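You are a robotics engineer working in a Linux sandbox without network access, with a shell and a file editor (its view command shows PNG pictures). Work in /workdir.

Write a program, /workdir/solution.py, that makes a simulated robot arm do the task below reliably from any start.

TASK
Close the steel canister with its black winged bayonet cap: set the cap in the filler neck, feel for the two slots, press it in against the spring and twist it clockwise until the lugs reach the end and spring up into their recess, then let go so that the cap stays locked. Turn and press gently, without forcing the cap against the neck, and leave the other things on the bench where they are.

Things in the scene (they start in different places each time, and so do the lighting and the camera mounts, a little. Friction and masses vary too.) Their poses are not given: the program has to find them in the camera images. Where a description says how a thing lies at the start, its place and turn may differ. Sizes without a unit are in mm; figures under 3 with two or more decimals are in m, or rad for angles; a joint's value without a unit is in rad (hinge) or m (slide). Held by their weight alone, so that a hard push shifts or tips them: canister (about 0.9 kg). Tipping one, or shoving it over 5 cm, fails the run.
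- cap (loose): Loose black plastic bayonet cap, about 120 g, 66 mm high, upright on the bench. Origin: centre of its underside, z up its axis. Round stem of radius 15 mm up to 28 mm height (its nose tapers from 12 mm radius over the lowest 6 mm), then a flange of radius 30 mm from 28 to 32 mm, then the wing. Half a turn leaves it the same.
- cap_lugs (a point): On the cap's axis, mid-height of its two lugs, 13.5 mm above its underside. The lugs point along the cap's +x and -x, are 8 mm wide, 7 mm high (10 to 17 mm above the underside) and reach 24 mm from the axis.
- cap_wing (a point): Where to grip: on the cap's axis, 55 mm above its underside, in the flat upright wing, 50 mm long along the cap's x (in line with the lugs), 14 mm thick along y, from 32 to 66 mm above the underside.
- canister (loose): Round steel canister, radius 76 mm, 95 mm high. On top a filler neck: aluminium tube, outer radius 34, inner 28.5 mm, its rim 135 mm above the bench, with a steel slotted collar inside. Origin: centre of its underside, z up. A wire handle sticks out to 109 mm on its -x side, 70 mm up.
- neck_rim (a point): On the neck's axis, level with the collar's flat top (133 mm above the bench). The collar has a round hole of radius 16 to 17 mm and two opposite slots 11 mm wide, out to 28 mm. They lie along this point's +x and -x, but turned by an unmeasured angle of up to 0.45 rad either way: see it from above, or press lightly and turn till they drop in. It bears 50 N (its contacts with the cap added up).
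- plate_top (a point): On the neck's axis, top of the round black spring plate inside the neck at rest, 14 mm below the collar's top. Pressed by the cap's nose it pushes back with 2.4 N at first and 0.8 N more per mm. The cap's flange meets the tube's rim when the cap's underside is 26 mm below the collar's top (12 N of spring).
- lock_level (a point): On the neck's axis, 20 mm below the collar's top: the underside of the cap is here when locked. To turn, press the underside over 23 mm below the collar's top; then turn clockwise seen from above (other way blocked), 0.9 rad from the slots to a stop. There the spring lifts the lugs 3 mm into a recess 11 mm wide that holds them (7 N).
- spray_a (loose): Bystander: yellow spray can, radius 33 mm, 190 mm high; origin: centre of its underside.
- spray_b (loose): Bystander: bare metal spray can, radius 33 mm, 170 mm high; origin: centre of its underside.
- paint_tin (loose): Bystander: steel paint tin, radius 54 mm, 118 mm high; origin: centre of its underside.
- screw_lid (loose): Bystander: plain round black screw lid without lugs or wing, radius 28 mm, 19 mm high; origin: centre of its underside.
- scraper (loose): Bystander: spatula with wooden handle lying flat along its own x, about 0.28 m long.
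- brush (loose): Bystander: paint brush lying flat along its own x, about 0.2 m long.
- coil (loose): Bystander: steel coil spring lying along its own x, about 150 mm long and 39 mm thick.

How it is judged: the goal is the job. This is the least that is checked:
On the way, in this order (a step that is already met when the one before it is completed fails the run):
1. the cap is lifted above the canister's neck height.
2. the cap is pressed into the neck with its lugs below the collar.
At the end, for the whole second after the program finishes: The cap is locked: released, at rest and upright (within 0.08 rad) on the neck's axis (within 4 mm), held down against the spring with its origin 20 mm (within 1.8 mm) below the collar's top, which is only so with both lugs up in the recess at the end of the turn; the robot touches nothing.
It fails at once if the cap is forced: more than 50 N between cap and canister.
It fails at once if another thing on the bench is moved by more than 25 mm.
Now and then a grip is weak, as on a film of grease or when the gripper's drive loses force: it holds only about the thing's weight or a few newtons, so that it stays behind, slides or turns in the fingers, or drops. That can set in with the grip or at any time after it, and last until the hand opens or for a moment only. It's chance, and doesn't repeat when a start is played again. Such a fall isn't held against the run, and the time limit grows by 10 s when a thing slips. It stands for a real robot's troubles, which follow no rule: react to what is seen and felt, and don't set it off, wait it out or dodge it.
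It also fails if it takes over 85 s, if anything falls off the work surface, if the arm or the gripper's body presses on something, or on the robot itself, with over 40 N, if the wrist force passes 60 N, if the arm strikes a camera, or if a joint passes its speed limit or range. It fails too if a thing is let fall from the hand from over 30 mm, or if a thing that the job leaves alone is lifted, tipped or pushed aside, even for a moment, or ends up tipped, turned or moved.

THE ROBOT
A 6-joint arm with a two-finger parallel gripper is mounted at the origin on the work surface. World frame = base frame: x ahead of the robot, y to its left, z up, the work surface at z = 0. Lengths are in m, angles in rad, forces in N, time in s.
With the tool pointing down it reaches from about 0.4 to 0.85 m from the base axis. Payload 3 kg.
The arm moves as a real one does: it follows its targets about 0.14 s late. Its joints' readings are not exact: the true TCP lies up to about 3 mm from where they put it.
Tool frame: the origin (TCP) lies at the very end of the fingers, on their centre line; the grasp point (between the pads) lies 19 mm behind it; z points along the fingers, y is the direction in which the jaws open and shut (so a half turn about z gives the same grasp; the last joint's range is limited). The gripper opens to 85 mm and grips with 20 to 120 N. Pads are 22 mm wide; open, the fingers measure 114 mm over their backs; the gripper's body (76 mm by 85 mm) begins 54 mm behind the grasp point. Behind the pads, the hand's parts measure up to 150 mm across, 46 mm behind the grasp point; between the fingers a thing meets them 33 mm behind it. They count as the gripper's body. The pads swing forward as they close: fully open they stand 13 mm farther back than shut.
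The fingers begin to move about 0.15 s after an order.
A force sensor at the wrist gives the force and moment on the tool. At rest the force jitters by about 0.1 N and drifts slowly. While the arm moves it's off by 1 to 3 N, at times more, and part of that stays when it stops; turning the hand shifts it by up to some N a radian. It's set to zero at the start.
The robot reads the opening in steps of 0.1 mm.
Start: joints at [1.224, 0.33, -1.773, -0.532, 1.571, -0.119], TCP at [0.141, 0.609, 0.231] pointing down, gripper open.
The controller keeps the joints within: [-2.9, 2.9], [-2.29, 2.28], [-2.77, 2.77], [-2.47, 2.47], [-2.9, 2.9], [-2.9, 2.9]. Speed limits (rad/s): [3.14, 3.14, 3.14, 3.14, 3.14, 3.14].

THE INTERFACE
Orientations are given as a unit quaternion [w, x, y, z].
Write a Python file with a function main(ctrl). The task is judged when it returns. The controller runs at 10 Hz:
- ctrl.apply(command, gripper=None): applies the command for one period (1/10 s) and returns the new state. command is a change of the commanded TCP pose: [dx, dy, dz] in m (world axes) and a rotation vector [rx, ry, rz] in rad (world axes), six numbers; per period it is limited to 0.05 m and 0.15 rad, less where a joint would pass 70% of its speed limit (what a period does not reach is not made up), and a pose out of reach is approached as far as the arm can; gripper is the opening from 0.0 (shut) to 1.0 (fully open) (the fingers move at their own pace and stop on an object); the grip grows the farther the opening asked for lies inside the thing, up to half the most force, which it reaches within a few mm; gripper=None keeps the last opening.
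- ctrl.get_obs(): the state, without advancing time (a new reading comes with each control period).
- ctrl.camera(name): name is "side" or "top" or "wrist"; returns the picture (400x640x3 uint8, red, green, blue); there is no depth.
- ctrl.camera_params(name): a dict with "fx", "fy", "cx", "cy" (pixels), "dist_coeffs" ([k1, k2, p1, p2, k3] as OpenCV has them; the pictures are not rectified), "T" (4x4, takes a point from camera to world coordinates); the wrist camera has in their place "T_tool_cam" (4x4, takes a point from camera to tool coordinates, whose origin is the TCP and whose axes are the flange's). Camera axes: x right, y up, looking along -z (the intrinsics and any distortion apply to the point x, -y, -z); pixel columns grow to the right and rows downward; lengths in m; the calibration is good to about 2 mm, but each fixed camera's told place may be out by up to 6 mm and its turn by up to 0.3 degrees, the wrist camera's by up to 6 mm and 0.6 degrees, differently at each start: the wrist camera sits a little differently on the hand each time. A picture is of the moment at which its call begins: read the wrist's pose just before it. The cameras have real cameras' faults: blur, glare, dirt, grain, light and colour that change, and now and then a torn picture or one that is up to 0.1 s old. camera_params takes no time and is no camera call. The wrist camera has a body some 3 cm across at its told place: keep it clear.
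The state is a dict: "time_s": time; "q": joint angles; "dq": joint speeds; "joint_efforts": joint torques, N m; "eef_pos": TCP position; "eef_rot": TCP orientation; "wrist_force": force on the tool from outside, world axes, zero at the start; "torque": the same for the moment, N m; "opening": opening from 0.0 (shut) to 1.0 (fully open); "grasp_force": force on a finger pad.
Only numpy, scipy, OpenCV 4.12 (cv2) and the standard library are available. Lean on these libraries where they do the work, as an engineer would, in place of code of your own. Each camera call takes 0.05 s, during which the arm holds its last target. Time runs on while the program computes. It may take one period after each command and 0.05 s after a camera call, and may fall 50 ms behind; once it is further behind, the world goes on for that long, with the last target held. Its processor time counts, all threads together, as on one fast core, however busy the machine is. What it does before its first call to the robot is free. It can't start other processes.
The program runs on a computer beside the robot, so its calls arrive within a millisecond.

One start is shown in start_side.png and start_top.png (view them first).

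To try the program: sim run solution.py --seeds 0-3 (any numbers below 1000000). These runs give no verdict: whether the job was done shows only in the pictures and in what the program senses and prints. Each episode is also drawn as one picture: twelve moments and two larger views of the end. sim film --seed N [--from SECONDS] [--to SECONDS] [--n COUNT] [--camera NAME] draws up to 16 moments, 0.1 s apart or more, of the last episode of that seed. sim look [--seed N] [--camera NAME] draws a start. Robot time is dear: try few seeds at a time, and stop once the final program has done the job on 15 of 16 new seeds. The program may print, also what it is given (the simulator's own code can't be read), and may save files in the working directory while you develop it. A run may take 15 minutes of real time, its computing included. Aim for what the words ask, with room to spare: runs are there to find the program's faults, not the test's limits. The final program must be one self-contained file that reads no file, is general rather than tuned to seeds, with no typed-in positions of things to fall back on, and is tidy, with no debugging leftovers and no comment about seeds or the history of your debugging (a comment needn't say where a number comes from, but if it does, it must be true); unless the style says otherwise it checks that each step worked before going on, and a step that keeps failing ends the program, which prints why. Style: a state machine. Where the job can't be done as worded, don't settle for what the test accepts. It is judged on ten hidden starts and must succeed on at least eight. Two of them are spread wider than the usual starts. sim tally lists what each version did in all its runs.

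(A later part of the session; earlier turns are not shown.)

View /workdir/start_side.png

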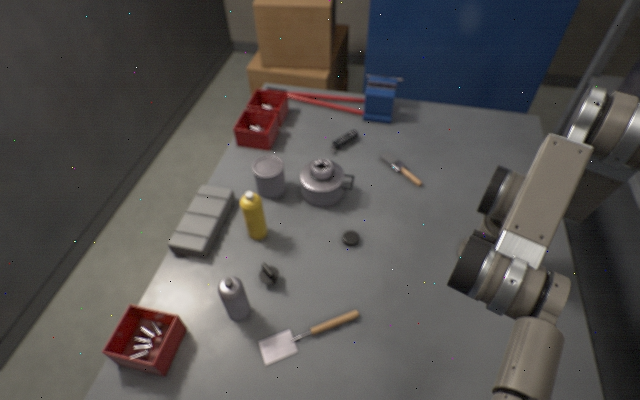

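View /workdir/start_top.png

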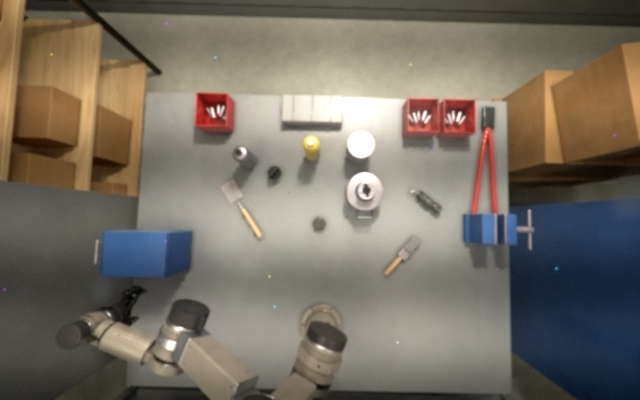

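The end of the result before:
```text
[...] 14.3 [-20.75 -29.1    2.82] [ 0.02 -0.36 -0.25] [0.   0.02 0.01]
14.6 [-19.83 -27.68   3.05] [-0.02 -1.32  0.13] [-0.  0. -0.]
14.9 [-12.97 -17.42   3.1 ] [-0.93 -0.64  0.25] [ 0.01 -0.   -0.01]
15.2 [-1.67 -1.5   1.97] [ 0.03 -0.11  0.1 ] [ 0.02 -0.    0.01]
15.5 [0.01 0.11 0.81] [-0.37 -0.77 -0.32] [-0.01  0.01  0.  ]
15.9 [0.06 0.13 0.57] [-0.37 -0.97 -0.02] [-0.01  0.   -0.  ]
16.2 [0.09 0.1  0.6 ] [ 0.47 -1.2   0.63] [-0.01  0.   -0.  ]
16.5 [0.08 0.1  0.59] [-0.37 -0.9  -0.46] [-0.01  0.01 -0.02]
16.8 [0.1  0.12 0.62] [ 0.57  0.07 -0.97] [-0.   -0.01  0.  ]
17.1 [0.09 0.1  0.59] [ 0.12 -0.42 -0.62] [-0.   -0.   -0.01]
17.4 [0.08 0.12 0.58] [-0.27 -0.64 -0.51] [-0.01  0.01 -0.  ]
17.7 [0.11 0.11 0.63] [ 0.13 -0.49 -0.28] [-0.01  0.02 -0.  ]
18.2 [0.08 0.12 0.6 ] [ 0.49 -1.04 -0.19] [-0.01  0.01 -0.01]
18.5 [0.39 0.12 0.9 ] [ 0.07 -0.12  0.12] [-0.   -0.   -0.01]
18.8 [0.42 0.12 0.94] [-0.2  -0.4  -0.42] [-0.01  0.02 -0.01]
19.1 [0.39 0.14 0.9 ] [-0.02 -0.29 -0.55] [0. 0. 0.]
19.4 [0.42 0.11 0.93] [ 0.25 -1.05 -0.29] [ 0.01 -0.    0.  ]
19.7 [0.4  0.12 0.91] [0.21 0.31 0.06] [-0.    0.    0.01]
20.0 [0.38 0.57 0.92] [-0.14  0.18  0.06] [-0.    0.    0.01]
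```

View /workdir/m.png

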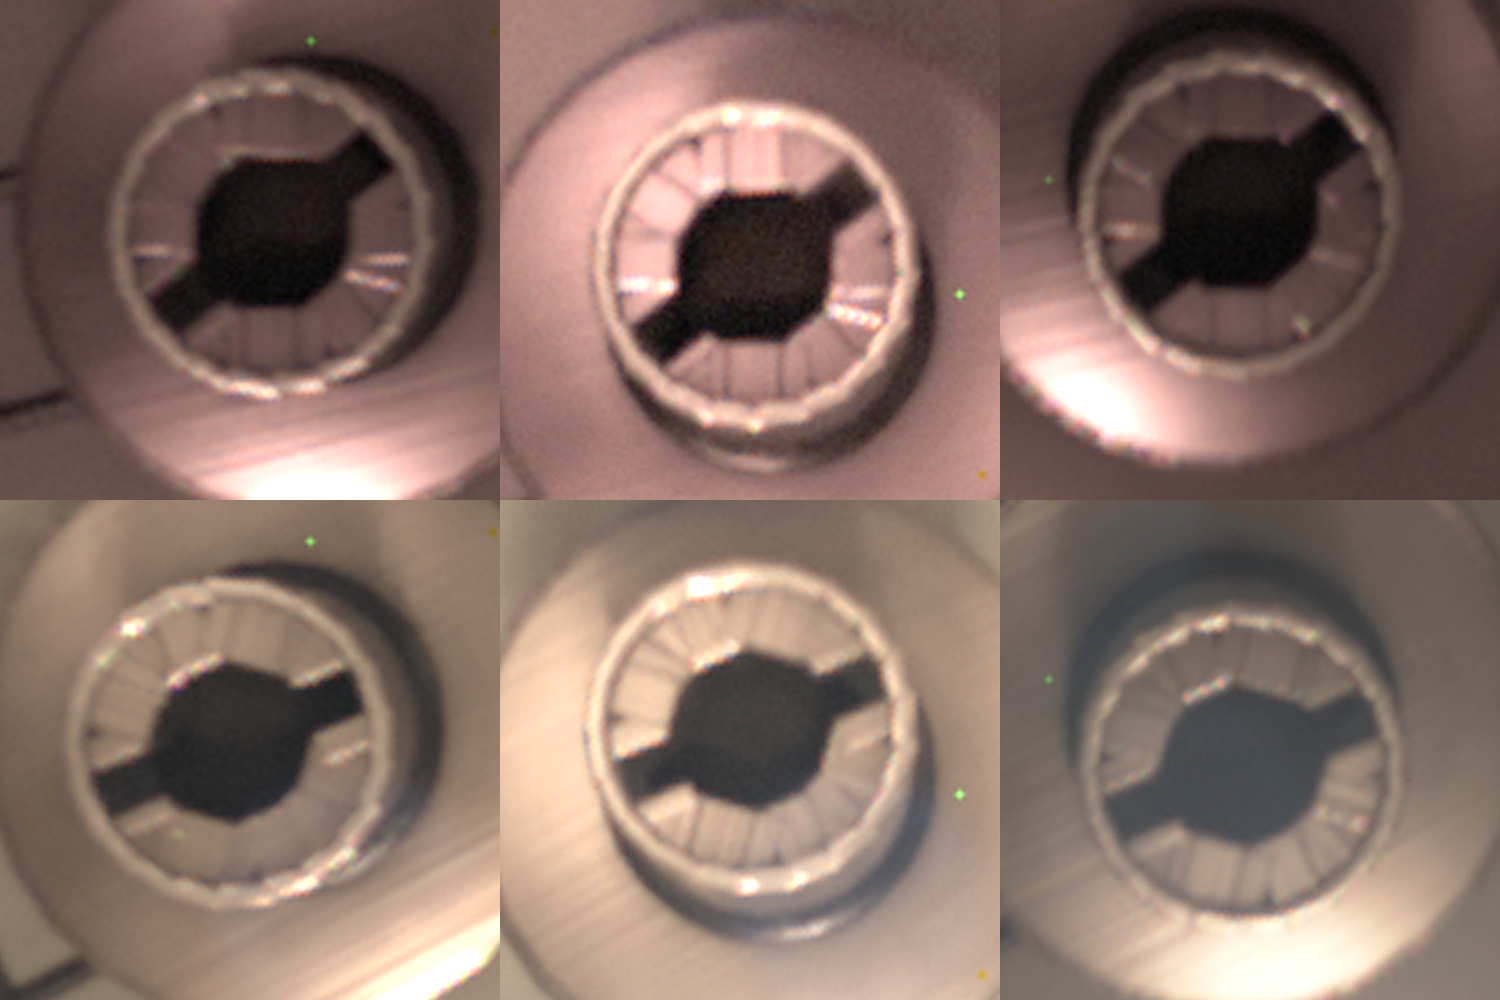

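```bash
cd /workdir; cat > vision.py <<'E'
import cv2
import numpy as np
from scipy.optimize import minimize
from scipy.spatial.transform import Rotation as Rot

cv2.setNumThreads(1)
MM = 1e-3
UP = np.array([0.0, 0.0, 1.0])

COLLAR_Z = 133 * MM
RIM_Z = 135 * MM
RIM_RADIUS = 31.25 * MM
FLANGE_TOP = 32 * MM
CAP_CENTRE = np.array([0.0, 0.0, FLANGE_TOP])


def ring(radius, count, z=0.0):
    a = np.arange(count) * 2 * np.pi / count
    return np.c_[radius * np.cos(a), radius * np.sin(a), np.full(count, z)]


def grid(*axes):
    return np.stack(np.meshgrid(*axes, indexing="ij"), -1).reshape(-1, len(axes))


def polish(score, start, steps):
    """Local maximum of a batch score function, and its value."""
    start, steps = np.asarray(start, float), np.asarray(steps, float)
    simplex = np.vstack([np.zeros(len(start)), np.eye(len(start))])
    res = minimize(lambda u: -score((start + u * steps)[None])[0], simplex[0], method="Nelder-Mead",
                   options=dict(initial_simplex=simplex, xatol=0.05, fatol=1e-3, maxfev=40 * len(start)))
    return start + res.x * steps, -res.fun


class View:
    """A picture as log brightness, with the camera that took it."""

    def __init__(self, image, params, tool=None):
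        self.image, self.params, self.tool = image, params, tool
        pose = params["T"] if tool is None else tool @ params["T_tool_cam"]
        self.rot, self.eye = pose[:3, :3], pose[:3, 3].copy()
        grey = cv2.medianBlur(image.astype(np.float32).mean(2), 3)
        self.log = np.log(cv2.GaussianBlur(grey, (0, 0), 0.7) + 8)
        slope = np.dstack([cv2.Sobel(self.log, -1, *d, scale=1 / 8) for d in ((1, 0), (0, 1))])
        self.slope = slope / np.sqrt(np.linalg.norm(slope, axis=2, keepdims=True) + 0.01)

    def shift(self, offset):
        """Move the wrist camera by an offset given in tool axes."""
        self.eye += self.tool[:3, :3] @ offset

    def project(self, points):
        c = (points - self.eye) @ self.rot
        x, y = -c[..., 0] / c[..., 2], c[..., 1] / c[..., 2]
        p = self.params
        if np.any(p["dist_coeffs"]):
            k1, k2, p1, p2, k3 = p["dist_coeffs"]
            r = x * x + y * y
            f = 1 + r * (k1 + r * (k2 + r * k3))
            x, y = x * f + 2 * p1 * x * y + p2 * (r + 2 * x * x), y * f + p1 * (r + 2 * y * y) + 2 * p2 * x * y
        return np.stack([p["fx"] * x + p["cx"], p["fy"] * y + p["cy"]], -1).astype(np.float32)

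    @staticmethod
    def sample(layer, pixels):
        return cv2.remap(layer, pixels, None, cv2.INTER_LINEAR, borderMode=cv2.BORDER_REPLICATE)

    def brightness(self, points):
        return self.sample(self.log, self.project(points))

    def shows(self, pixels):
        """Which pixels are in the picture and above the wrist camera's view of the fingers."""
        height, width = self.log.shape
        bottom = height - 5 if self.tool is None else 0.62 * height
        return (abs(pixels[..., 0] - width / 2) < width / 2 - 5) & (pixels[..., 1] > 5) & (pixels[..., 1] < bottom)


def dark_spots(views, z, core, inner, outer, count):
    """Places (x, y, score) at height z where a dark core has a lighter ring all round it."""
    cell = 4 * MM
    gx, gy = np.meshgrid(np.arange(0.26, 0.86, cell), np.arange(-0.5, 0.5, cell), indexing="ij")
    plane = np.dstack([gx, gy, np.full_like(gx, z)])
    half = int(outer / cell) + 1
    u, v = np.mgrid[-half:half + 1, -half:half + 1] * cell
    r, sector = np.hypot(u, v), np.round(np.arctan2(v, u) * 4 / np.pi) % 8
    masks = [r <= core] + [(r >= inner) & (r <= outer) & (sector == k) for k in range(8)]
    total, seen = np.zeros_like(gx), np.zeros_like(gx)
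    for view in views:
        pixels = view.project(plane)
        flat, shown = view.sample(view.log, pixels), view.shows(pixels)
        means = np.array([cv2.filter2D(flat, -1, np.float32(m / m.sum())) for m in masks])
        total += shown * np.tanh(np.sort(means[1:] - means[0], 0)[:4] / 0.3).mean(0)
        seen += shown
    score, spots = total / (seen + 1), []
    for _ in range(count):
        k = np.unravel_index(score.argmax(), score.shape)
        spots.append((gx[k], gy[k], score[k]))
        score[np.hypot(gx - gx[k], gy - gy[k]) < 0.04] = -1
    return np.array(spots)


def fit_rim(view, guess):
    """Centre of the neck's bright rim in one view, and the rim's contrast."""
    def contrast(centres, radius, count=72):
        return view.brightness(centres[:, None] + ring(radius, count))

    def ridge(centres):
        sides = contrast(centres, RIM_RADIUS - 3.5 * MM) + contrast(centres, RIM_RADIUS + 3.5 * MM)
        return np.tanh((contrast(centres, RIM_RADIUS) - sides / 2) / 0.3).mean(1)

    span = np.arange(-16, 17) * MM
    centres = grid(span + guess[0], span + guess[1], [RIM_Z])
    hole = np.tanh((contrast(centres, 20 * MM, 24) - contrast(centres, 12 * MM, 24)) / 0.5).mean(1)
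    return polish(ridge, centres[np.argmax(ridge(centres) + hole)], [MM, MM, 3 * MM])


def slot_angle(view, centre):
    """Direction of the two dark slots in the collar, and how much darker than the collar they are."""
    angles = np.arange(0, np.pi, 0.005)
    patch = grid(np.r_[-26:-18:2, 20:28:2] * MM, np.linspace(-6, 6, 13) * MM, [COLLAR_Z - RIM_Z])
    turned = patch @ Rot.from_euler("z", -angles).as_matrix()
    level = view.brightness(centre + turned).mean(1)
    return angles[level.argmin()], np.median(level) - level.min()


class CapModel:
    """The cap's edges as points, each between two faces, and its solid parts for hiding them."""
    CYLINDERS = np.array([(30, 28, 32), (15, 4, 28)]) * MM               # radius, bottom, top
    BOXES = np.array([[(-25, -7, 32), (25, 7, 66)], [(-24, -4, 10), (24, 4, 17)]]) * MM

    def __init__(self):
        rows = []
        for out in ring(1, 36):
            rows += [(out * 30 * MM + UP * 32 * MM, out, UP), (out * 30 * MM + UP * 28 * MM, out, -UP)]
        for out in ring(1, 12):
            rows.append((out * 12.5 * MM, out, -UP))
            sides = [Rot.from_euler("z", s * np.pi / 12).apply(out) for s in (-1, 1)]
            rows += [(out * 15 * MM + UP * z * MM, *sides) for z in (7, 13, 19, 25)]
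        for (low, high), pitch in zip(self.BOXES, (5 * MM, 7 * MM)):
            mid, half = (low + high) / 2, (high - low) / 2
            for along, a, b in ((0, 1, 2), (1, 2, 0), (2, 0, 1)):
                count = max(1, round(2 * half[along] / pitch))
                for s, t, k in grid((-1, 1), (-1, 1), range(count)):
                    u, v, w = np.eye(3)[a] * s, np.eye(3)[b] * t, np.eye(3)[along] * ((2 * k + 1) / count - 1)
                    rows.append((mid + half * (u + v + w), u, v))
        self.points, self.first, self.second = np.array(rows).transpose(1, 0, 2)
        tangent = np.cross(self.first, self.second)
        self.tangent = tangent / np.linalg.norm(tangent, axis=1, keepdims=True)
        outward = self.first + self.second
        self.outward = outward / np.linalg.norm(outward, axis=1, keepdims=True)
        self.smooth = np.sum(self.first * self.second, 1) > 0.5
        self.foot = np.isclose(self.points[:, 2], FLANGE_TOP) & (self.second[:, 2] + self.first[:, 2] < 0)

    def blocked(self, points, eye, start):
        """Whether the line from each point towards the eye meets the cap beyond a distance `start`."""
        ray = eye - points
        ray = ray / np.linalg.norm(ray, axis=1, keepdims=True) + 1e-9
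        hit = np.zeros(len(points), bool)
        for low, high in self.BOXES:
            a, b = (low - points) / ray, (high - points) / ray
            hit |= np.maximum(np.minimum(a, b).max(1), start) < np.maximum(a, b).min(1)
        nearest = -np.sum(points[:, :2] * ray[:, :2], 1) / np.sum(ray[:, :2] ** 2, 1)
        for radius, low, high in self.CYLINDERS:
            a, b = (low - points[:, 2]) / ray[:, 2], (high - points[:, 2]) / ray[:, 2]
            enter, leave = np.maximum(np.minimum(a, b), start), np.maximum(a, b)
            spot = points[:, :2] + ray[:, :2] * np.clip(nearest, enter, leave)[:, None]
            hit |= (enter < leave) & (np.hypot(*spot.T) < radius)
        return hit

    def edges(self, eye):
        """Points, tangents and outline flags of the edges seen from an eye given in the cap's frame.

        An outline edge runs so that the cap lies on the same side of it in every picture."""
        ray = eye - self.points
        faces_a, faces_b = np.sum(self.first * ray, 1) > 0, np.sum(self.second * ray, 1) > 0
        border = faces_a != faces_b
        shown = np.where(self.smooth, border, faces_a | faces_b)
        shown &= ~self.blocked(self.points + 0.2 * MM * self.outward + MM * np.outer(self.foot, UP), eye, 0.0)
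        side = np.cross(self.tangent, ray)
        sense = np.sign(np.sum(side * self.outward, 1))[:, None]
        side *= sense / np.linalg.norm(side, axis=1, keepdims=True)
        outline = border & ~self.blocked(self.points + 1.5 * MM * side, eye, -1.0)
        shown &= outline | (self.points[:, 2] > 31 * MM)
        return self.points[shown], (self.tangent * sense)[shown], outline[shown]


CAP = CapModel()


def edge_score(view, edges, rots, centres):
    """How well the picture's edges follow the cap's, for a batch of poses of its centre."""
    points, tangents, outline = edges
    turn = rots.transpose(0, 2, 1)
    world = (points - CAP_CENTRE) @ turn + centres[:, None]
    pixels = view.project(world)
    along = view.project(world + MM * tangents @ turn) - pixels
    slope = view.sample(view.slope, pixels)
    across = (slope[..., 1] * along[..., 0] - slope[..., 0] * along[..., 1]) / (np.hypot(along[..., 0], along[..., 1]) + 1e-6)
    return np.where(outline, across, abs(across)).mean(1)


def cap_edges(view, rot, centre):
    return CAP.edges(rot.T @ (view.eye - centre) + CAP_CENTRE)


def yaw_matrices(yaws):
    return Rot.from_euler("z", yaws).as_matrix()


def fit_upright_cap(views, guess, yaws, reach, z=FLANGE_TOP):
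    """Pose (x, y, yaw) of the upright cap near a guess, and the score of the fit."""
    def scorer(pose):
        edges = [cap_edges(v, yaw_matrices(pose[2]), np.r_[pose[:2], z]) for v in views]

        def score(poses):
            rots, centres = yaw_matrices(poses[:, 2]), np.c_[poses[:, :2], np.full(len(poses), z)]
            return np.mean([edge_score(v, e, rots, centres) for v, e in zip(views, edges)], 0)
        return score

    span = np.arange(-reach, reach + 1e-6, 2 * MM)
    tried = []
    for yaw in yaws:
        poses = grid(span + guess[0], span + guess[1], [yaw])
        values = scorer((*guess[:2], yaw))(poses)
        tried.append((values.max(), *poses[values.argmax()]))
    best = max(tried)[1:]
    return polish(scorer(best), best, [MM, MM, 0.05])
E
cat > t1.py <<'E'
from vision import *
import pickle,glob,time
def tool(o):
    H=np.eye(4);H[:3,:3]=Rot.from_quat(o['eef_rot'],scalar_first=True).as_matrix();H[:3,3]=o['eef_pos'];return H
def mk(ss):
    n,im,p,o=ss[0];return View(np.median([s[1] for s in ss],0),p,tool(o) if n=='wrist' else None)
def overlay(v,rot,c,size=90,out=320):
    pts,t,ol=cap_edges(v,rot,c);px=v.project((pts-CAP_CENTRE)@rot.T+c);cc=v.project(c)
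    p=cv2.getRectSubPix(v.image.astype(np.float32),(size,size),tuple(map(float,cc)));p=cv2.resize(p/np.percentile(p,98)*255,(out,out),interpolation=cv2.INTER_CUBIC).clip(0,255).astype(np.uint8)
    for q,o in zip(px,ol): cv2.circle(p,tuple(np.round((q-cc)*out/size+out/2-.5).astype(int).tolist()),1,(0,255,0) if o else (255,255,0),-1)
    return p
if __name__=='__main__':
  np.set_printoptions(precision=2,suppress=True,linewidth=200)
  rows=[]
  for f in sorted(glob.glob('data/c_*')):
    s,l,cap,neck=pickle.load(open(f,'rb'));t=time.time()
    V=[mk(s[4+3*i:7+3*i]) for i in range(6)];t1=time.time()
    m=[fit_rim(v,neck) for v in V[:3]]
    print([(c*1e3,round(float(q),2)) for c,q in m],np.array([slot_angle(v,c) for v,(c,q) in zip(V,m)]).T.round(3).tolist())
    A=np.vstack([np.hstack([np.eye(3)[:,:2],-v.tool[:3,:3]]) for v in V[:3]]);b=np.concatenate([c-RIM_Z*UP for c,q in m])
    x=np.linalg.lstsq(A,b)[0];print(x*1e3,(A@x-b)*1e3);t2=time.time()
    for v in V:v.shift(x[2:])
    p,q=fit_upright_cap(V[3:],cap,np.arange(0,np.pi,.1),.008);print(p*[1e3,1e3,1],q,t1-t,t2-t1,time.time()-t2)
    r=[overlay(v,yaw_matrices(p[2]),np.r_[p[:2],FLANGE_TOP]) for v in V[3:]]
    for v in V[3:]:
        pp,q=fit_upright_cap([v],cap,np.arange(0,np.pi,.1),.008);print('   ',(pp-p)*[1e3,1e3,1],q)
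    S=[mk([s[i]]) for i in range(4)]
    for v in S[2:]:v.shift(x[2:])
    for c in dark_spots(S,.03,.024,.036,.046,4):
        pp,q=fit_upright_cap(S[2:],c,np.arange(0,np.pi,.2),.008);print('  cand',c,pp,q)
    r+=[overlay(v,yaw_matrices(p[2]),np.r_[p[:2],FLANGE_TOP],60) for v in S[1:]]
    rows.append(np.hstack(r))
  cv2.imwrite('m.png',np.vstack(rows)[...,::-1])
E
python3 t1.py
```

View /workdir/m.png

```text
[(array([427.7 , -94.02, 133.82]), 0.7), (array([ 426.17, -101.68,  134.48]), 0.82), (array([435.68, -97.04, 135.23]), 0.66)] [[0.37, 0.37, 0.385], [0.623, 0.805, 0.461]]
[430.83 -99.48   2.59   4.99  -0.5 ] [ 0.55 -0.47  0.68 -0.5  -0.02  0.03 -0.05  0.49 -0.71]
[588.35 261.72   2.75] 0.21011333167552948 0.3302617073059082 0.0950629711151123 0.17905020713806152
    [-0.1  -0.43 -0.05] 0.24601252377033234
    [0.55 0.97 0.02] 0.15447673201560974
    [-0.52 -0.37 -0.03] 0.2390030324459076
  cand [0.59 0.26 0.71] [0.58 0.26 2.66] 0.224294513463974
  cand [0.37 0.03 0.55] [0.39 0.02 2.58] 0.15617507696151733
  cand [ 0.86 -0.44  0.42] [ 0.86 -0.44  0.27] 0.009017153643071651
  cand [ 0.55 -0.36  0.36] [ 0.55 -0.38  1.61] 0.1646701693534851
[(array([ 582.46, -125.33,  127.86]), 0.66), (array([ 581.8 , -124.61,  127.49]), 0.75), (array([ 583.61, -126.18,  127.32]), 0.77)] [[2.755, 2.75, 2.73], [0.819, 0.71, 0.705]]
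[ 582.4  -125.65   -0.55    0.72   -7.44] [ 0.52  0.4  -0.3  -0.08 -0.44  0.07 -0.44  0.04  0.24]
[532.57 175.29   0.03] 0.23666377365589142 0.31327247619628906 0.11445331573486328 0.17561030387878418
    [0.85 1.28 3.02] 0.2441139966249466
    [-0.82  0.42  0.03] 0.22112628817558289
    [ 0.75 -0.8   3.08] 0.26119759678840637
  cand [0.54 0.18 0.78] [0.53 0.18 0.09] 0.267181932926178
  cand [0.43 0.02 0.57] [0.44 0.02 2.59] 0.17528116703033447
  cand [0.86 0.12 0.39] [0.85 0.13 2.8 ] 0.06537388265132904
  cand [ 0.56 -0.37  0.39] [ 0.56 -0.38  1.59] 0.2182314395904541
[(array([ 504.35, -169.01,  130.83]), 0.85), (array([ 500.87, -164.5 ,  129.95]), 0.76), (array([ 498.84, -171.86,  129.84]), 0.84)] [[2.48, 2.485, 2.48], [0.81, 0.953, 0.865]]
[ 499.85 -168.08   -3.95   -0.99   -4.8 ] [-0.54 -0.06 -0.62  0.24  0.28  0.25  0.3  -0.22  0.36]
[394.57 171.6    2.09] 0.19420509040355682 0.28234004974365234 0.08867645263671875 0.1591944694519043
    [-0.14  1.13 -0.04] 0.20011526346206665
    [-0.17 -1.41 -0.02] 0.20201778411865234
    [ 0.08 -0.26  0.8 ] 0.21853169798851013
  cand [0.4  0.16 0.63] [0.4  0.17 2.06] 0.2583848237991333
  cand [ 0.57 -0.37  0.41] [ 0.58 -0.36  1.54] 0.2019907534122467
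  cand [ 0.53 -0.44  0.34] [ 0.54 -0.44  1.8 ] 0.10055911540985107
  cand [0.38 0.49 0.32] [0.38 0.48 0.68] 0.08331634849309921
[(array([ 490.23, -194.37,  131.9 ]), 0.74), (array([ 494.41, -198.14,  131.67]), 0.74), (array([ 493.72, -188.09,  132.01]), 0.62)] [[2.735, 2.735, 2.74], [0.675, 0.597, 0.364]]
[ 494.62 -193.32    4.83   -0.57   -3.14] [-0.44  0.48 -0.05  0.44 -0.04  0.19 -0.   -0.44 -0.14]
[605.22 221.85   0.7 ] 0.1826801747083664 0.2757256031036377 0.09746575355529785 0.18474340438842773
    [-2.17  0.56 -0.43] 0.16193333268165588
    [-0.19  0.06 -0.1 ] 0.19766108691692352
    [ 0.44 -0.21  2.12] 0.21693216264247894
  cand [0.6  0.22 0.66] [0.61 0.22 0.64] 0.17788884043693542
  cand [0.36 0.03 0.57] [0.37 0.02 2.15] 0.15304525196552277
  cand [ 0.57 -0.42  0.36] [ 0.57 -0.43  0.74] 0.09121594578027725
  cand [0.86 0.14 0.33] [0.88 0.13 2.81] 0.032569900155067444
[(array([ 547.54, -108.35,  135.22]), 0.85), (array([ 551.21, -111.31,  134.37]), 0.82), (array([ 549.66, -104.13,  134.51]), 0.79)] [[2.845, 2.845, 2.855], [0.767, 0.715, 0.564]]
[ 550.79 -107.64    3.49   -0.76   -0.3 ] [-0.23 -0.04 -0.53  0.1   0.13  0.33  0.14 -0.09  0.19]
[642.   207.3    2.02] 0.19916051626205444 0.2695279121398926 0.08942270278930664 0.14079785346984863
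    [ 1.7  -0.91  0.01] 0.19555489718914032
    [ 1.73 -0.74  0.02] 0.1986112743616104
    [-2.34 -0.28  0.37] 0.22792574763298035
  cand [0.64 0.2  0.61] [0.64 0.21 2.03] 0.20740541815757751
  cand [0.35 0.02 0.57] [0.37 0.   2.32] 0.1500244438648224
  cand [ 0.86 -0.44  0.38] [ 0.85 -0.43  0.25] 0.00868884939700365
  cand [ 0.61 -0.41  0.34] [ 0.61 -0.42  1.43] 0.10293035209178925
[(array([ 450.94, -147.42,  134.56]), 0.87), (array([ 450.14, -147.85,  135.35]), 0.84), (array([ 452.16, -148.13,  136.13]), 0.76)] [[2.88, 2.9, 2.89], [1.119, 0.771, 0.976]]
[ 451.06 -148.15   -0.06    0.92    0.35] [ 0.18  0.2   0.79  0.   -0.18 -0.01 -0.18 -0.02 -0.78]
[623.41 110.96   1.03] 0.2334764003753662 0.2583014965057373 0.07779312133789062 0.15056872367858887
    [-0.2   0.15 -0.01] 0.21891848742961884
    [-0.56  0.59  0.03] 0.25209173560142517
    [ 0.52 -0.62  0.03] 0.2334371656179428
  cand [0.62 0.1  0.77] [0.62 0.11 1.02] 0.2426416426897049
  cand [ 0.43 -0.    0.57] [0.44 0.   2.33] 0.16789302229881287
  cand [ 0.61 -0.41  0.46] [ 0.61 -0.42  1.07] 0.10395687073469162
  cand [0.86 0.14 0.37] [0.88 0.13 2.9 ] 0.04028427228331566
```

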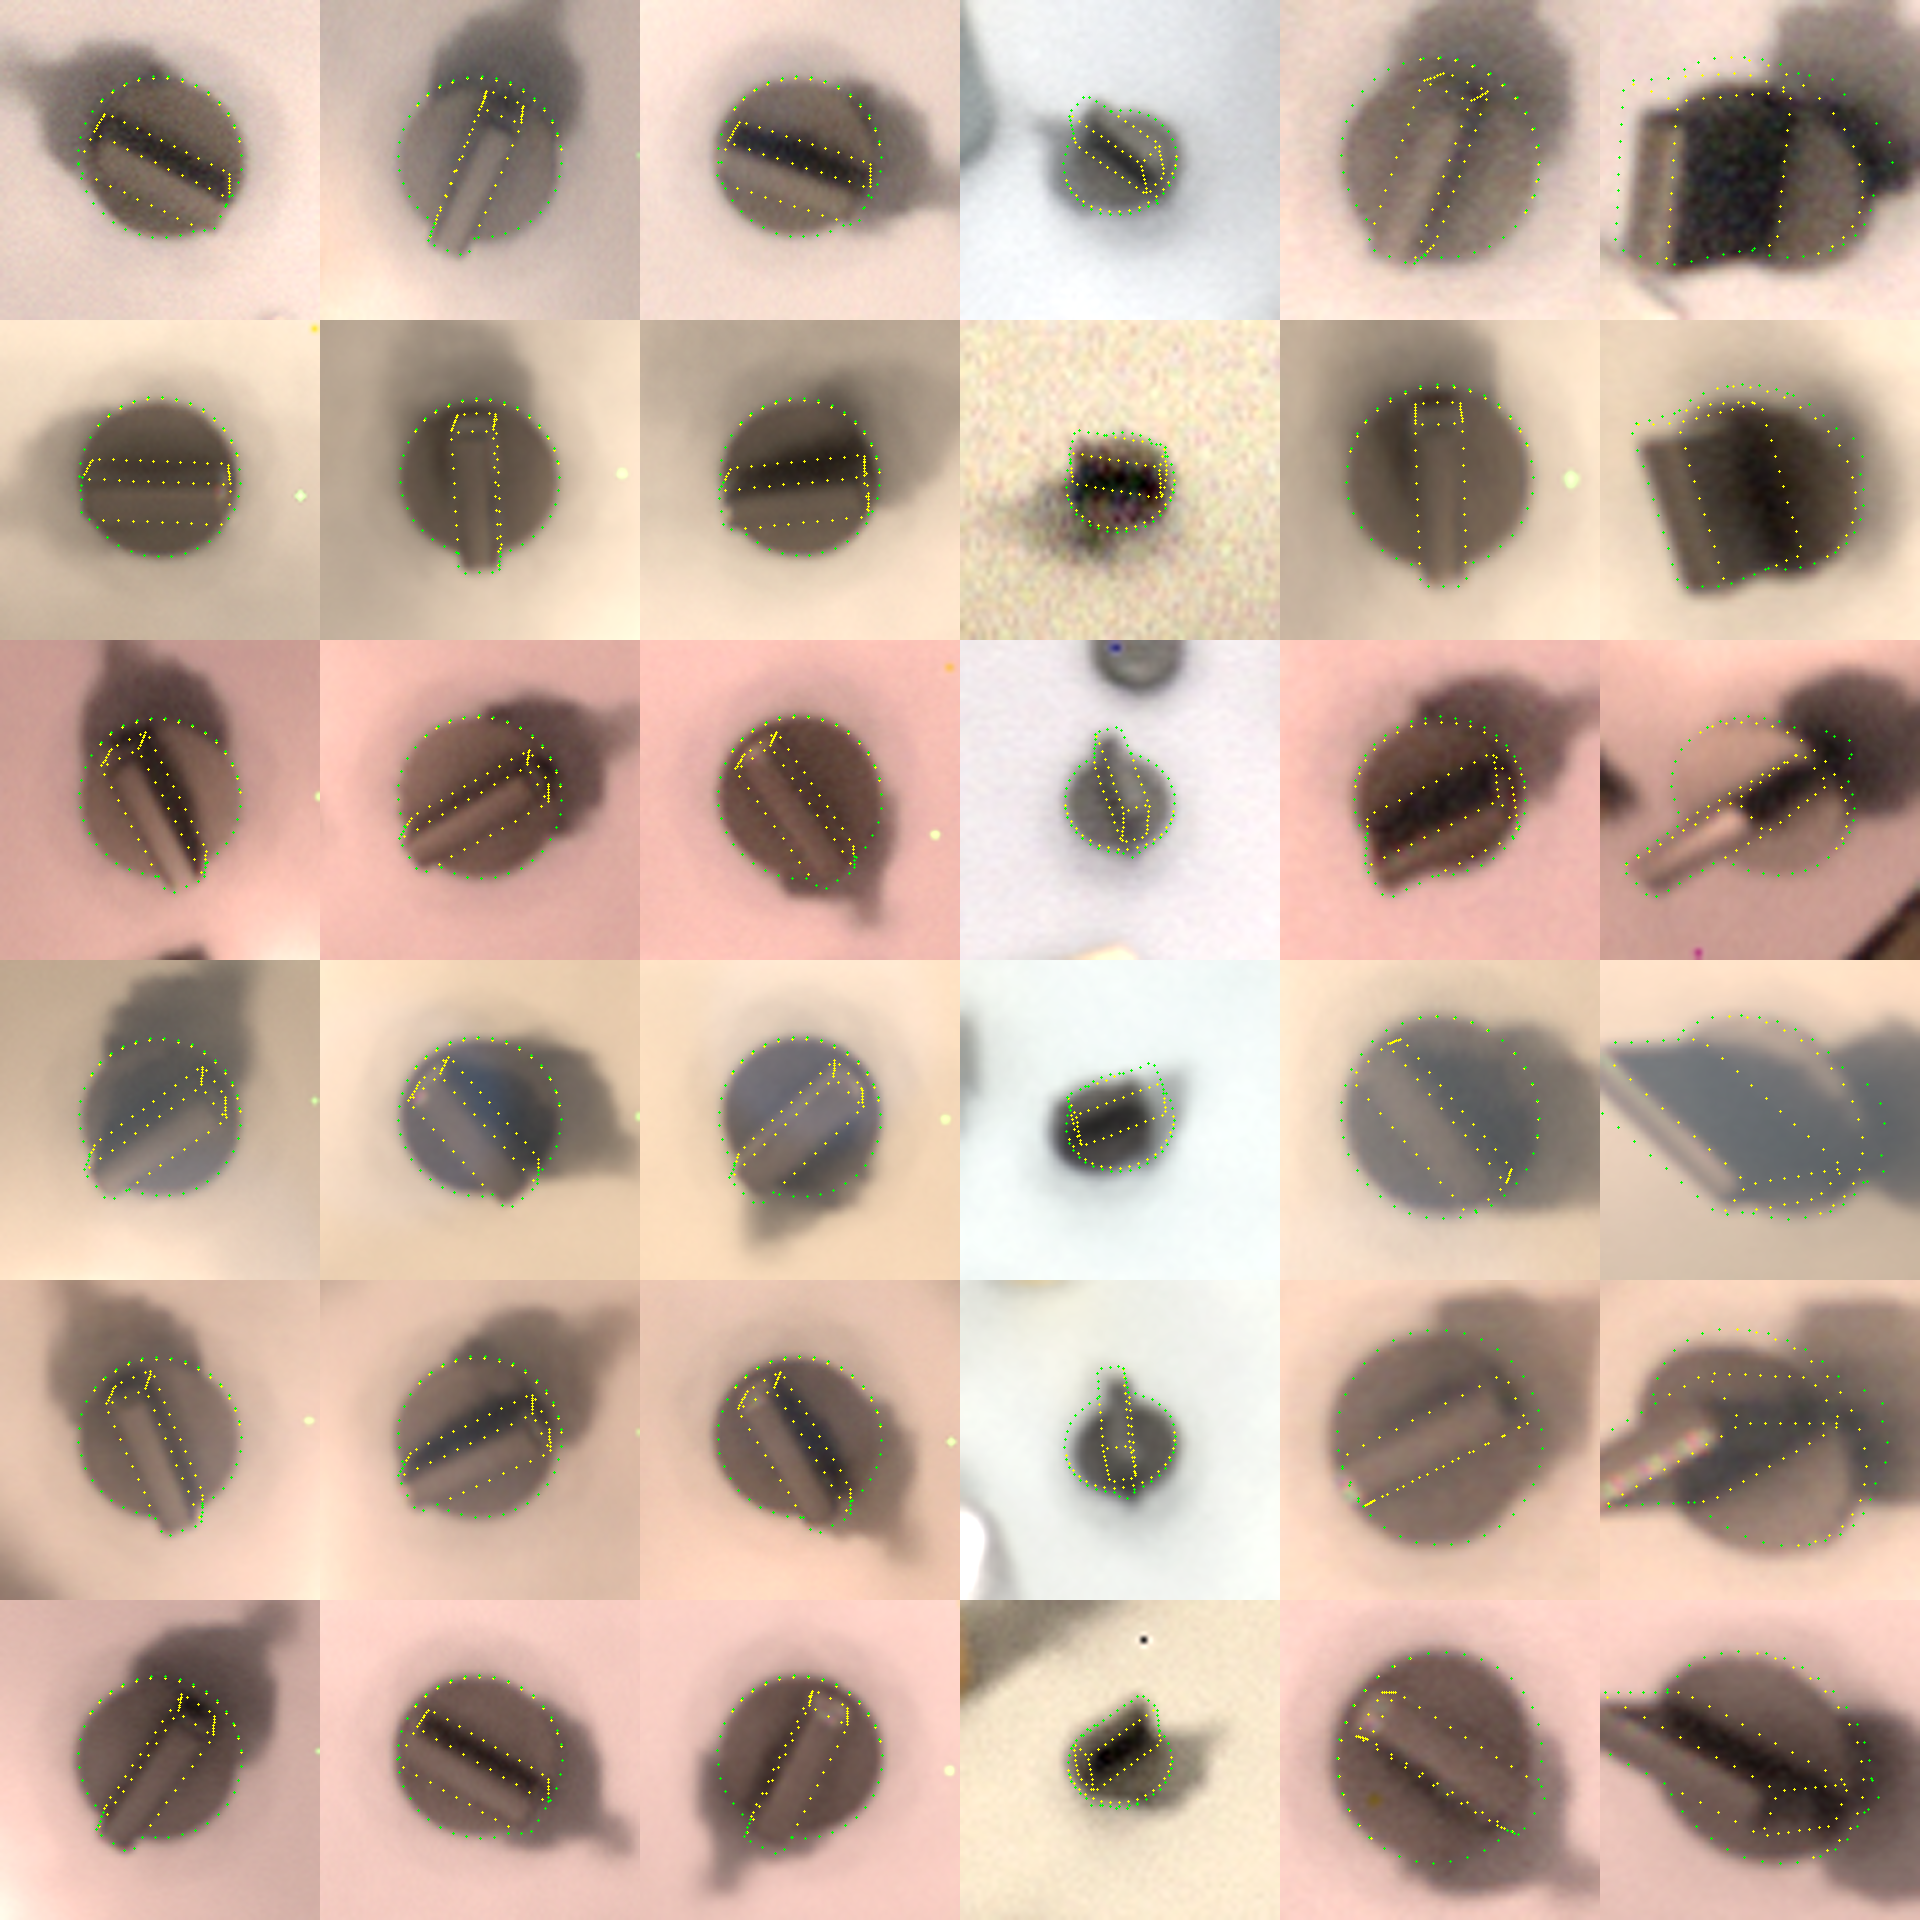

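```bash
cd /workdir; python3 - <<'E'
s=open('vision.py').read()
a=s.index('class CapModel');b=s.index('    def blocked')
s=s[:a]+'''class Shape:
    """A dark thing made of upright cylinders (radius, bottom, top) and boxes (two corners).

    Its edges are kept as points, each between two faces, measured from the shape's centre."""

    def __init__(self, cylinders, boxes, centre):
        self.cylinders = (np.array(cylinders) - (0, centre, centre)) * MM
        self.boxes = (np.reshape(boxes, (-1, 2, 3)) - centre * UP) * MM
        rows = []
        for radius, low, high in self.cylinders:
            for out in ring(1, round(radius / MM)):
                rows += [(out * radius + UP * high, out, UP, 0), (out * radius + UP * low, out, -UP, 0)]
            for out in ring(1, 12):
                sides = [Rot.from_euler("z", s * np.pi / 12).apply(out) for s in (-1, 1)]
                rows += [(out * radius + UP * z, *sides, 0) for z in np.arange(low + 4 * MM, high - MM, 6 * MM)]
        for index, (low, high) in enumerate(self.boxes):
            mid, half = (low + high) / 2, (high - low) / 2
            for along, a, b in ((0, 1, 2), (1, 2, 0), (2, 0, 1)):
                count = round(half[along] / (2.5 * MM))
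                for s, t, k in grid((-1, 1), (-1, 1), range(count)):
                    u, v, w = np.eye(3)[a] * s, np.eye(3)[b] * t, np.eye(3)[along] * ((2 * k + 1) / count - 1)
                    rows.append((mid + half * (u + v + w), u, v, index == 0))
        self.points, self.first, self.second, self.crease = (np.array(column) for column in zip(*rows))
        self.tangent = unit(np.cross(self.first, self.second))
        self.outward = unit(self.first + self.second)

'''+s[b:]
a=s.index('    def blocked');
s=s[:a]+'''    def blocked(self, points, eye, start):
        """Whether the line from each point towards the eye meets the shape beyond a distance `start`."""
        ray = unit(eye - points) + 1e-9
        hit = np.zeros(len(points), bool)
        for low, high in self.boxes:
            a, b = (low - points) / ray, (high - points) / ray
            hit |= np.maximum(np.minimum(a, b).max(1), start) < np.maximum(a, b).min(1)
        nearest = -np.sum(points[:, :2] * ray[:, :2], 1) / np.sum(ray[:, :2] ** 2, 1)
        for radius, low, high in self.cylinders:
            a, b = (low - points[:, 2]) / ray[:, 2], (high - points[:, 2]) / ray[:, 2]
            enter, leave = np.maximum(np.minimum(a, b), start), np.maximum(a, b)
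            spot = points[:, :2] + ray[:, :2] * np.clip(nearest, enter, leave)[:, None]
            hit |= (enter < leave) & (np.hypot(*spot.T) < radius)
        return hit

    def edges(self, view, rot, centre):
        """Points, tangents and outline flags of the outline and the first box's creases, as a view sees them.

        The outline's tangents run so that the shape always lies on the same side of them."""
        eye = rot.T @ (view.eye - centre)
        ray = eye - self.points
        faces_a, faces_b = np.sum(self.first * ray, 1) > 0, np.sum(self.second * ray, 1) > 0
        side = unit(np.cross(self.tangent, ray))
        sense = np.sign(np.sum(side * self.outward, 1))[:, None]
        outline = (faces_a != faces_b) & ~self.blocked(self.points + MM * sense * side, eye, -1.0)
        lifted = self.points + 0.3 * MM * (self.outward + UP)
        shown = outline | (self.crease > 0) & (faces_a | faces_b) & ~self.blocked(lifted, eye, 0.0)
        return self.points[shown], (self.tangent * sense)[shown], outline[shown]

    def scorer(self, views, rot, centre):
        """A function that rates batches of poses near the given one by the pictures' edges."""
        models = [(view, *self.edges(view, rot, centre)) for view in views]

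        def score(rots, centres):
            turn, total = rots.transpose(0, 2, 1), 0.0
            for view, points, tangents, outline in models:
                world = points @ turn + centres[:, None]
                pixels = view.project(world)
                along = unit(view.project(world + MM * tangents @ turn) - pixels)
                slope = view.sample(view.slope, pixels)
                across = slope[..., 1] * along[..., 0] - slope[..., 0] * along[..., 1]
                total += np.where(outline, across, abs(across)).mean(1)
            return total / len(models)
        return score


CAP = Shape([(30, 28, 32), (14.5, 1, 28)], [[(-24.5, -6.3, 32), (24.5, 6.3, 65.5)], [(-24, -4, 10), (24, 4, 17)]], 32)
LID = Shape([(28, 0, 19)], [], 32)


def about_z(angles):
    return Rot.from_euler("z", angles).as_matrix()


def fit_upright(shape, views, guess, yaws, reach, z=FLANGE_TOP):
    """Pose (x, y, yaw) of an upright shape near a guess, and the score of the fit."""
    def scorer(pose):
        score = shape.scorer(views, about_z(pose[2]), np.r_[pose[:2], z])
        return lambda poses: score(about_z(poses[:, 2]), np.c_[poses[:, :2], np.full(len(poses), z)])

    span = np.arange(-reach, reach + 1e-6, 2 * MM)
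    tried = []
    for yaw in yaws:
        poses = grid(span + guess[0], span + guess[1], [yaw])
        values = scorer((*guess[:2], yaw))(poses)
        tried.append((values.max(), *poses[values.argmax()]))
    best = max(tried)[1:]
    return polish(scorer(best), best, [MM, MM, 0.05])


def find_spray_cans(views, near):
    """Places within 0.2 m of a point at which the views show the two sides of a spray can."""
    span = np.arange(-0.2, 0.2, 5 * MM)
    places = grid(span + near[0], span + near[1], [0.0])
    total, seen = np.zeros(len(places)), np.zeros(len(places))
    for view in views:
        side = 33 * MM * unit(np.cross(places - view.eye, UP))
        strengths, shown = [], view.shows(view.project(places + 0.06 * UP))
        for foot in (places - side, places + side):
            pixels = view.project(foot[:, None] + np.outer(np.linspace(0.01, 0.12, 6), UP))
            along = unit(pixels[:, -1] - pixels[:, 0])
            slope = view.sample(view.slope, pixels).mean(1)
            strengths.append(abs(slope[:, 1] * along[:, 0] - slope[:, 0] * along[:, 1]))
        total += shown * np.sqrt(strengths[0] * strengths[1])
        seen += shown
    score, cans = total / (seen + 1), []
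    for _ in range(3):
        best = places[score.argmax()]
        cans.append((*best[:2], score.max()))
        score[np.linalg.norm(places - best, axis=1) < 0.06] = 0
    return np.array(cans)
'''
s=s.replace('CAP_CENTRE = np.array([0.0, 0.0, FLANGE_TOP])\n','')
s=s.replace('def ring(','''def unit(vectors):
    return vectors / (np.linalg.norm(vectors, axis=-1, keepdims=True) + 1e-12)


def ring(''')
s=s.replace("grey = cv2.medianBlur(image.astype(np.float32).mean(2), 3)","grey = cv2.medianBlur(image, 3)")
open('vision.py','w').write(s)
E
cat > util.py <<'E'
from vision import *
import pickle,glob,time
np.set_printoptions(precision=3,suppress=True,linewidth=200)
def tool(o):
    H=np.eye(4);H[:3,:3]=Rot.from_quat(o['eef_rot'],scalar_first=True).as_matrix();H[:3,3]=o['eef_pos'];return H
def mk(ss):
    n,im,p,o=ss[0];return View(np.median([s[1].astype(np.float32).mean(2) for s in ss],0),p,tool(o) if n=='wrist' else None)
def overlay(v,rot,c,size=90,out=320):
    pts,t,ol=CAP.edges(v,rot,c);px=v.project(pts@rot.T+c);cc=v.project(c)
    p=cv2.getRectSubPix(v.image.astype(np.float32),(size,size),tuple(map(float,cc)));p=cv2.resize(p/np.percentile(p,98)*255,(out,out),interpolation=cv2.INTER_CUBIC).clip(0,255).astype(np.uint8)
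    p=np.dstack([p]*3)
    for q,o in zip(px,ol): cv2.circle(p,tuple(np.round((q-cc)*out/size+out/2-.5).astype(int).tolist()),1,(0,255,0) if o else (255,255,0),-1)
    return p
E
cat > t1.py <<'E'
from util import *
for f in sorted(glob.glob('data/c_*')):
    s,l,cap,neck=pickle.load(open(f,'rb'));t=time.time()
    V=[mk(s[4+3*i:7+3*i]) for i in range(6)];t1=time.time()
    m=[fit_rim(v,neck) for v in V[:3]]
    A=np.vstack([np.hstack([np.eye(3)[:,:2],-v.tool[:3,:3]]) for v in V[:3]]);b=np.concatenate([c-RIM_Z*UP for c,q in m])
    x=np.linalg.lstsq(A,b)[0]
    S=[mk([s[i]]) for i in range(4)]
    for v in V+S[2:]:v.shift(x[2:])
    p,q=fit_upright(CAP,V[3:],cap,np.arange(0,np.pi,.1),.008);print(f,p*[1e3,1e3,1],q)
    for v in V[3:]:
        pp,q=fit_upright(CAP,[v],cap,np.arange(0,np.pi,.1),.008);print('   ',(pp-p)*[1e3,1e3,1],q)
    for c in dark_spots(S,.03,.024,.036,.046,4):
        W=[v for v in S[2:] if v.shows(v.project(np.r_[c[:2],.03]))]
        if not W: continue
        t=time.time()
        pp,q=fit_upright(CAP,W,c,np.arange(0,np.pi,.2),.008);print('  cand',c,len(W),pp,np.array([q,fit_upright(LID,W,c,[0],.016)[1],time.time()-t]))
    t=time.time();print(find_spray_cans(S+V[3:],p).ravel(),time.time()-t)
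E
python3 t1.py
```

```text
data/c_4116777.pkl [588.235 261.713   2.727] 0.21057629585266113
    [-0.189 -0.8   -0.014] 0.2485375702381134
    [1.186 0.901 0.04 ] 0.15301214158535004
    [-0.585 -0.133 -0.012] 0.2496400624513626
  cand [0.588 0.26  0.709] 2 [0.585 0.261 2.677] [0.24  0.213 0.062]
  cand [ 0.552 -0.364  0.363] 1 [ 0.559 -0.366  1.586] [0.177 0.149 0.033]
[0.783 0.072 0.113 0.588 0.262 0.103 0.703 0.252 0.089] 0.0543673038482666
data/c_4127338.pkl [533.19  175.523   0.07 ] 0.21627581119537354
    [ 1.48   0.66  -0.044] 0.22261346876621246
    [-1.35   0.69   0.008] 0.2008201628923416
    [ 1.196 -0.925 -0.045] 0.2517552077770233
  cand [0.536 0.18  0.784] 2 [0.531 0.175 0.111] [0.261 0.263 0.099]
  cand [0.432 0.02  0.569] 2 [0.439 0.025 2.417] [0.16  0.334 0.082]
  cand [ 0.564 -0.372  0.39 ] 1 [ 0.565 -0.38   1.764] [0.217 0.175 0.047]
[0.543 0.171 0.121 0.413 0.081 0.082 0.423 0.021 0.081] 0.06485772132873535
data/c_4216310.pkl [394.739 171.477   2.096] 0.1883733719587326
    [-0.882 -3.277 -0.133] 0.20626887679100037
    [-0.538  0.064  0.018] 0.20126919448375702
    [-2.149  0.045  0.292] 0.18595021963119507
  cand [0.4   0.16  0.629] 2 [0.396 0.17  2.051] [0.266 0.226 0.069]
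  cand [ 0.568 -0.372  0.415] 1 [ 0.567 -0.379  1.41 ] [0.239 0.22  0.04 ]
  cand [ 0.528 -0.44   0.345] 1 [ 0.537 -0.441  2.488] [0.21  0.208 0.04 ]
[0.395 0.166 0.12  0.41  0.056 0.099 0.575 0.346 0.067] 0.05793881416320801
data/c_4231071.pkl [605.238 222.238   0.661] 0.17462684214115143
    [-3.748 -0.909 -0.414] 0.16487134993076324
    [ 0.079  0.032 -0.054] 0.19449777901172638
    [ 0.331 -1.687 -0.931] 0.18914654850959778
  cand [0.604 0.216 0.659] 2 [0.605 0.22  0.596] [0.176 0.194 0.065]
  cand [ 0.568 -0.42   0.364] 1 [ 0.571 -0.427  0.727] [0.192 0.151 0.037]
[0.735 0.292 0.149 0.61  0.207 0.103 0.66  0.257 0.083] 0.05710649490356445
data/c_4291837.pkl [641.654 208.379   2.021] 0.19712038338184357
    [ 0.207  0.24  -0.045] 0.19518037140369415
    [ 2.665 -1.984  0.016] 0.19798703491687775
    [-3.586  1.998  0.417] 0.21305106580257416
  cand [0.644 0.204 0.606] 2 [0.639 0.211 1.995] [0.2   0.176 0.057]
  cand [ 0.612 -0.412  0.339] 1 [ 0.609 -0.416  1.405] [0.194 0.173 0.035]
[0.667 0.353 0.115 0.647 0.198 0.088 0.792 0.008 0.083] 0.05508303642272949
data/c_4361368.pkl [623.523 110.649   1.033] 0.2267516702413559
    [ 1.443 -1.077  0.038] 0.21567925810813904
    [-0.022  0.62  -0.016] 0.24839703738689423
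    [ 0.352 -0.155  0.013] 0.22295163571834564
  cand [0.62  0.104 0.769] 2 [0.624 0.112 1.025] [0.242 0.225 0.08 ]
  cand [ 0.428 -0.004  0.57 ] 2 [0.437 0.004 2.315] [0.158 0.339 0.08 ]
  cand [ 0.608 -0.412  0.462] 1 [ 0.614 -0.42   1.018] [0.208 0.183 0.046]
[0.784 0.066 0.129 0.619 0.101 0.118 0.689 0.301 0.117] 0.060758113861083984
```

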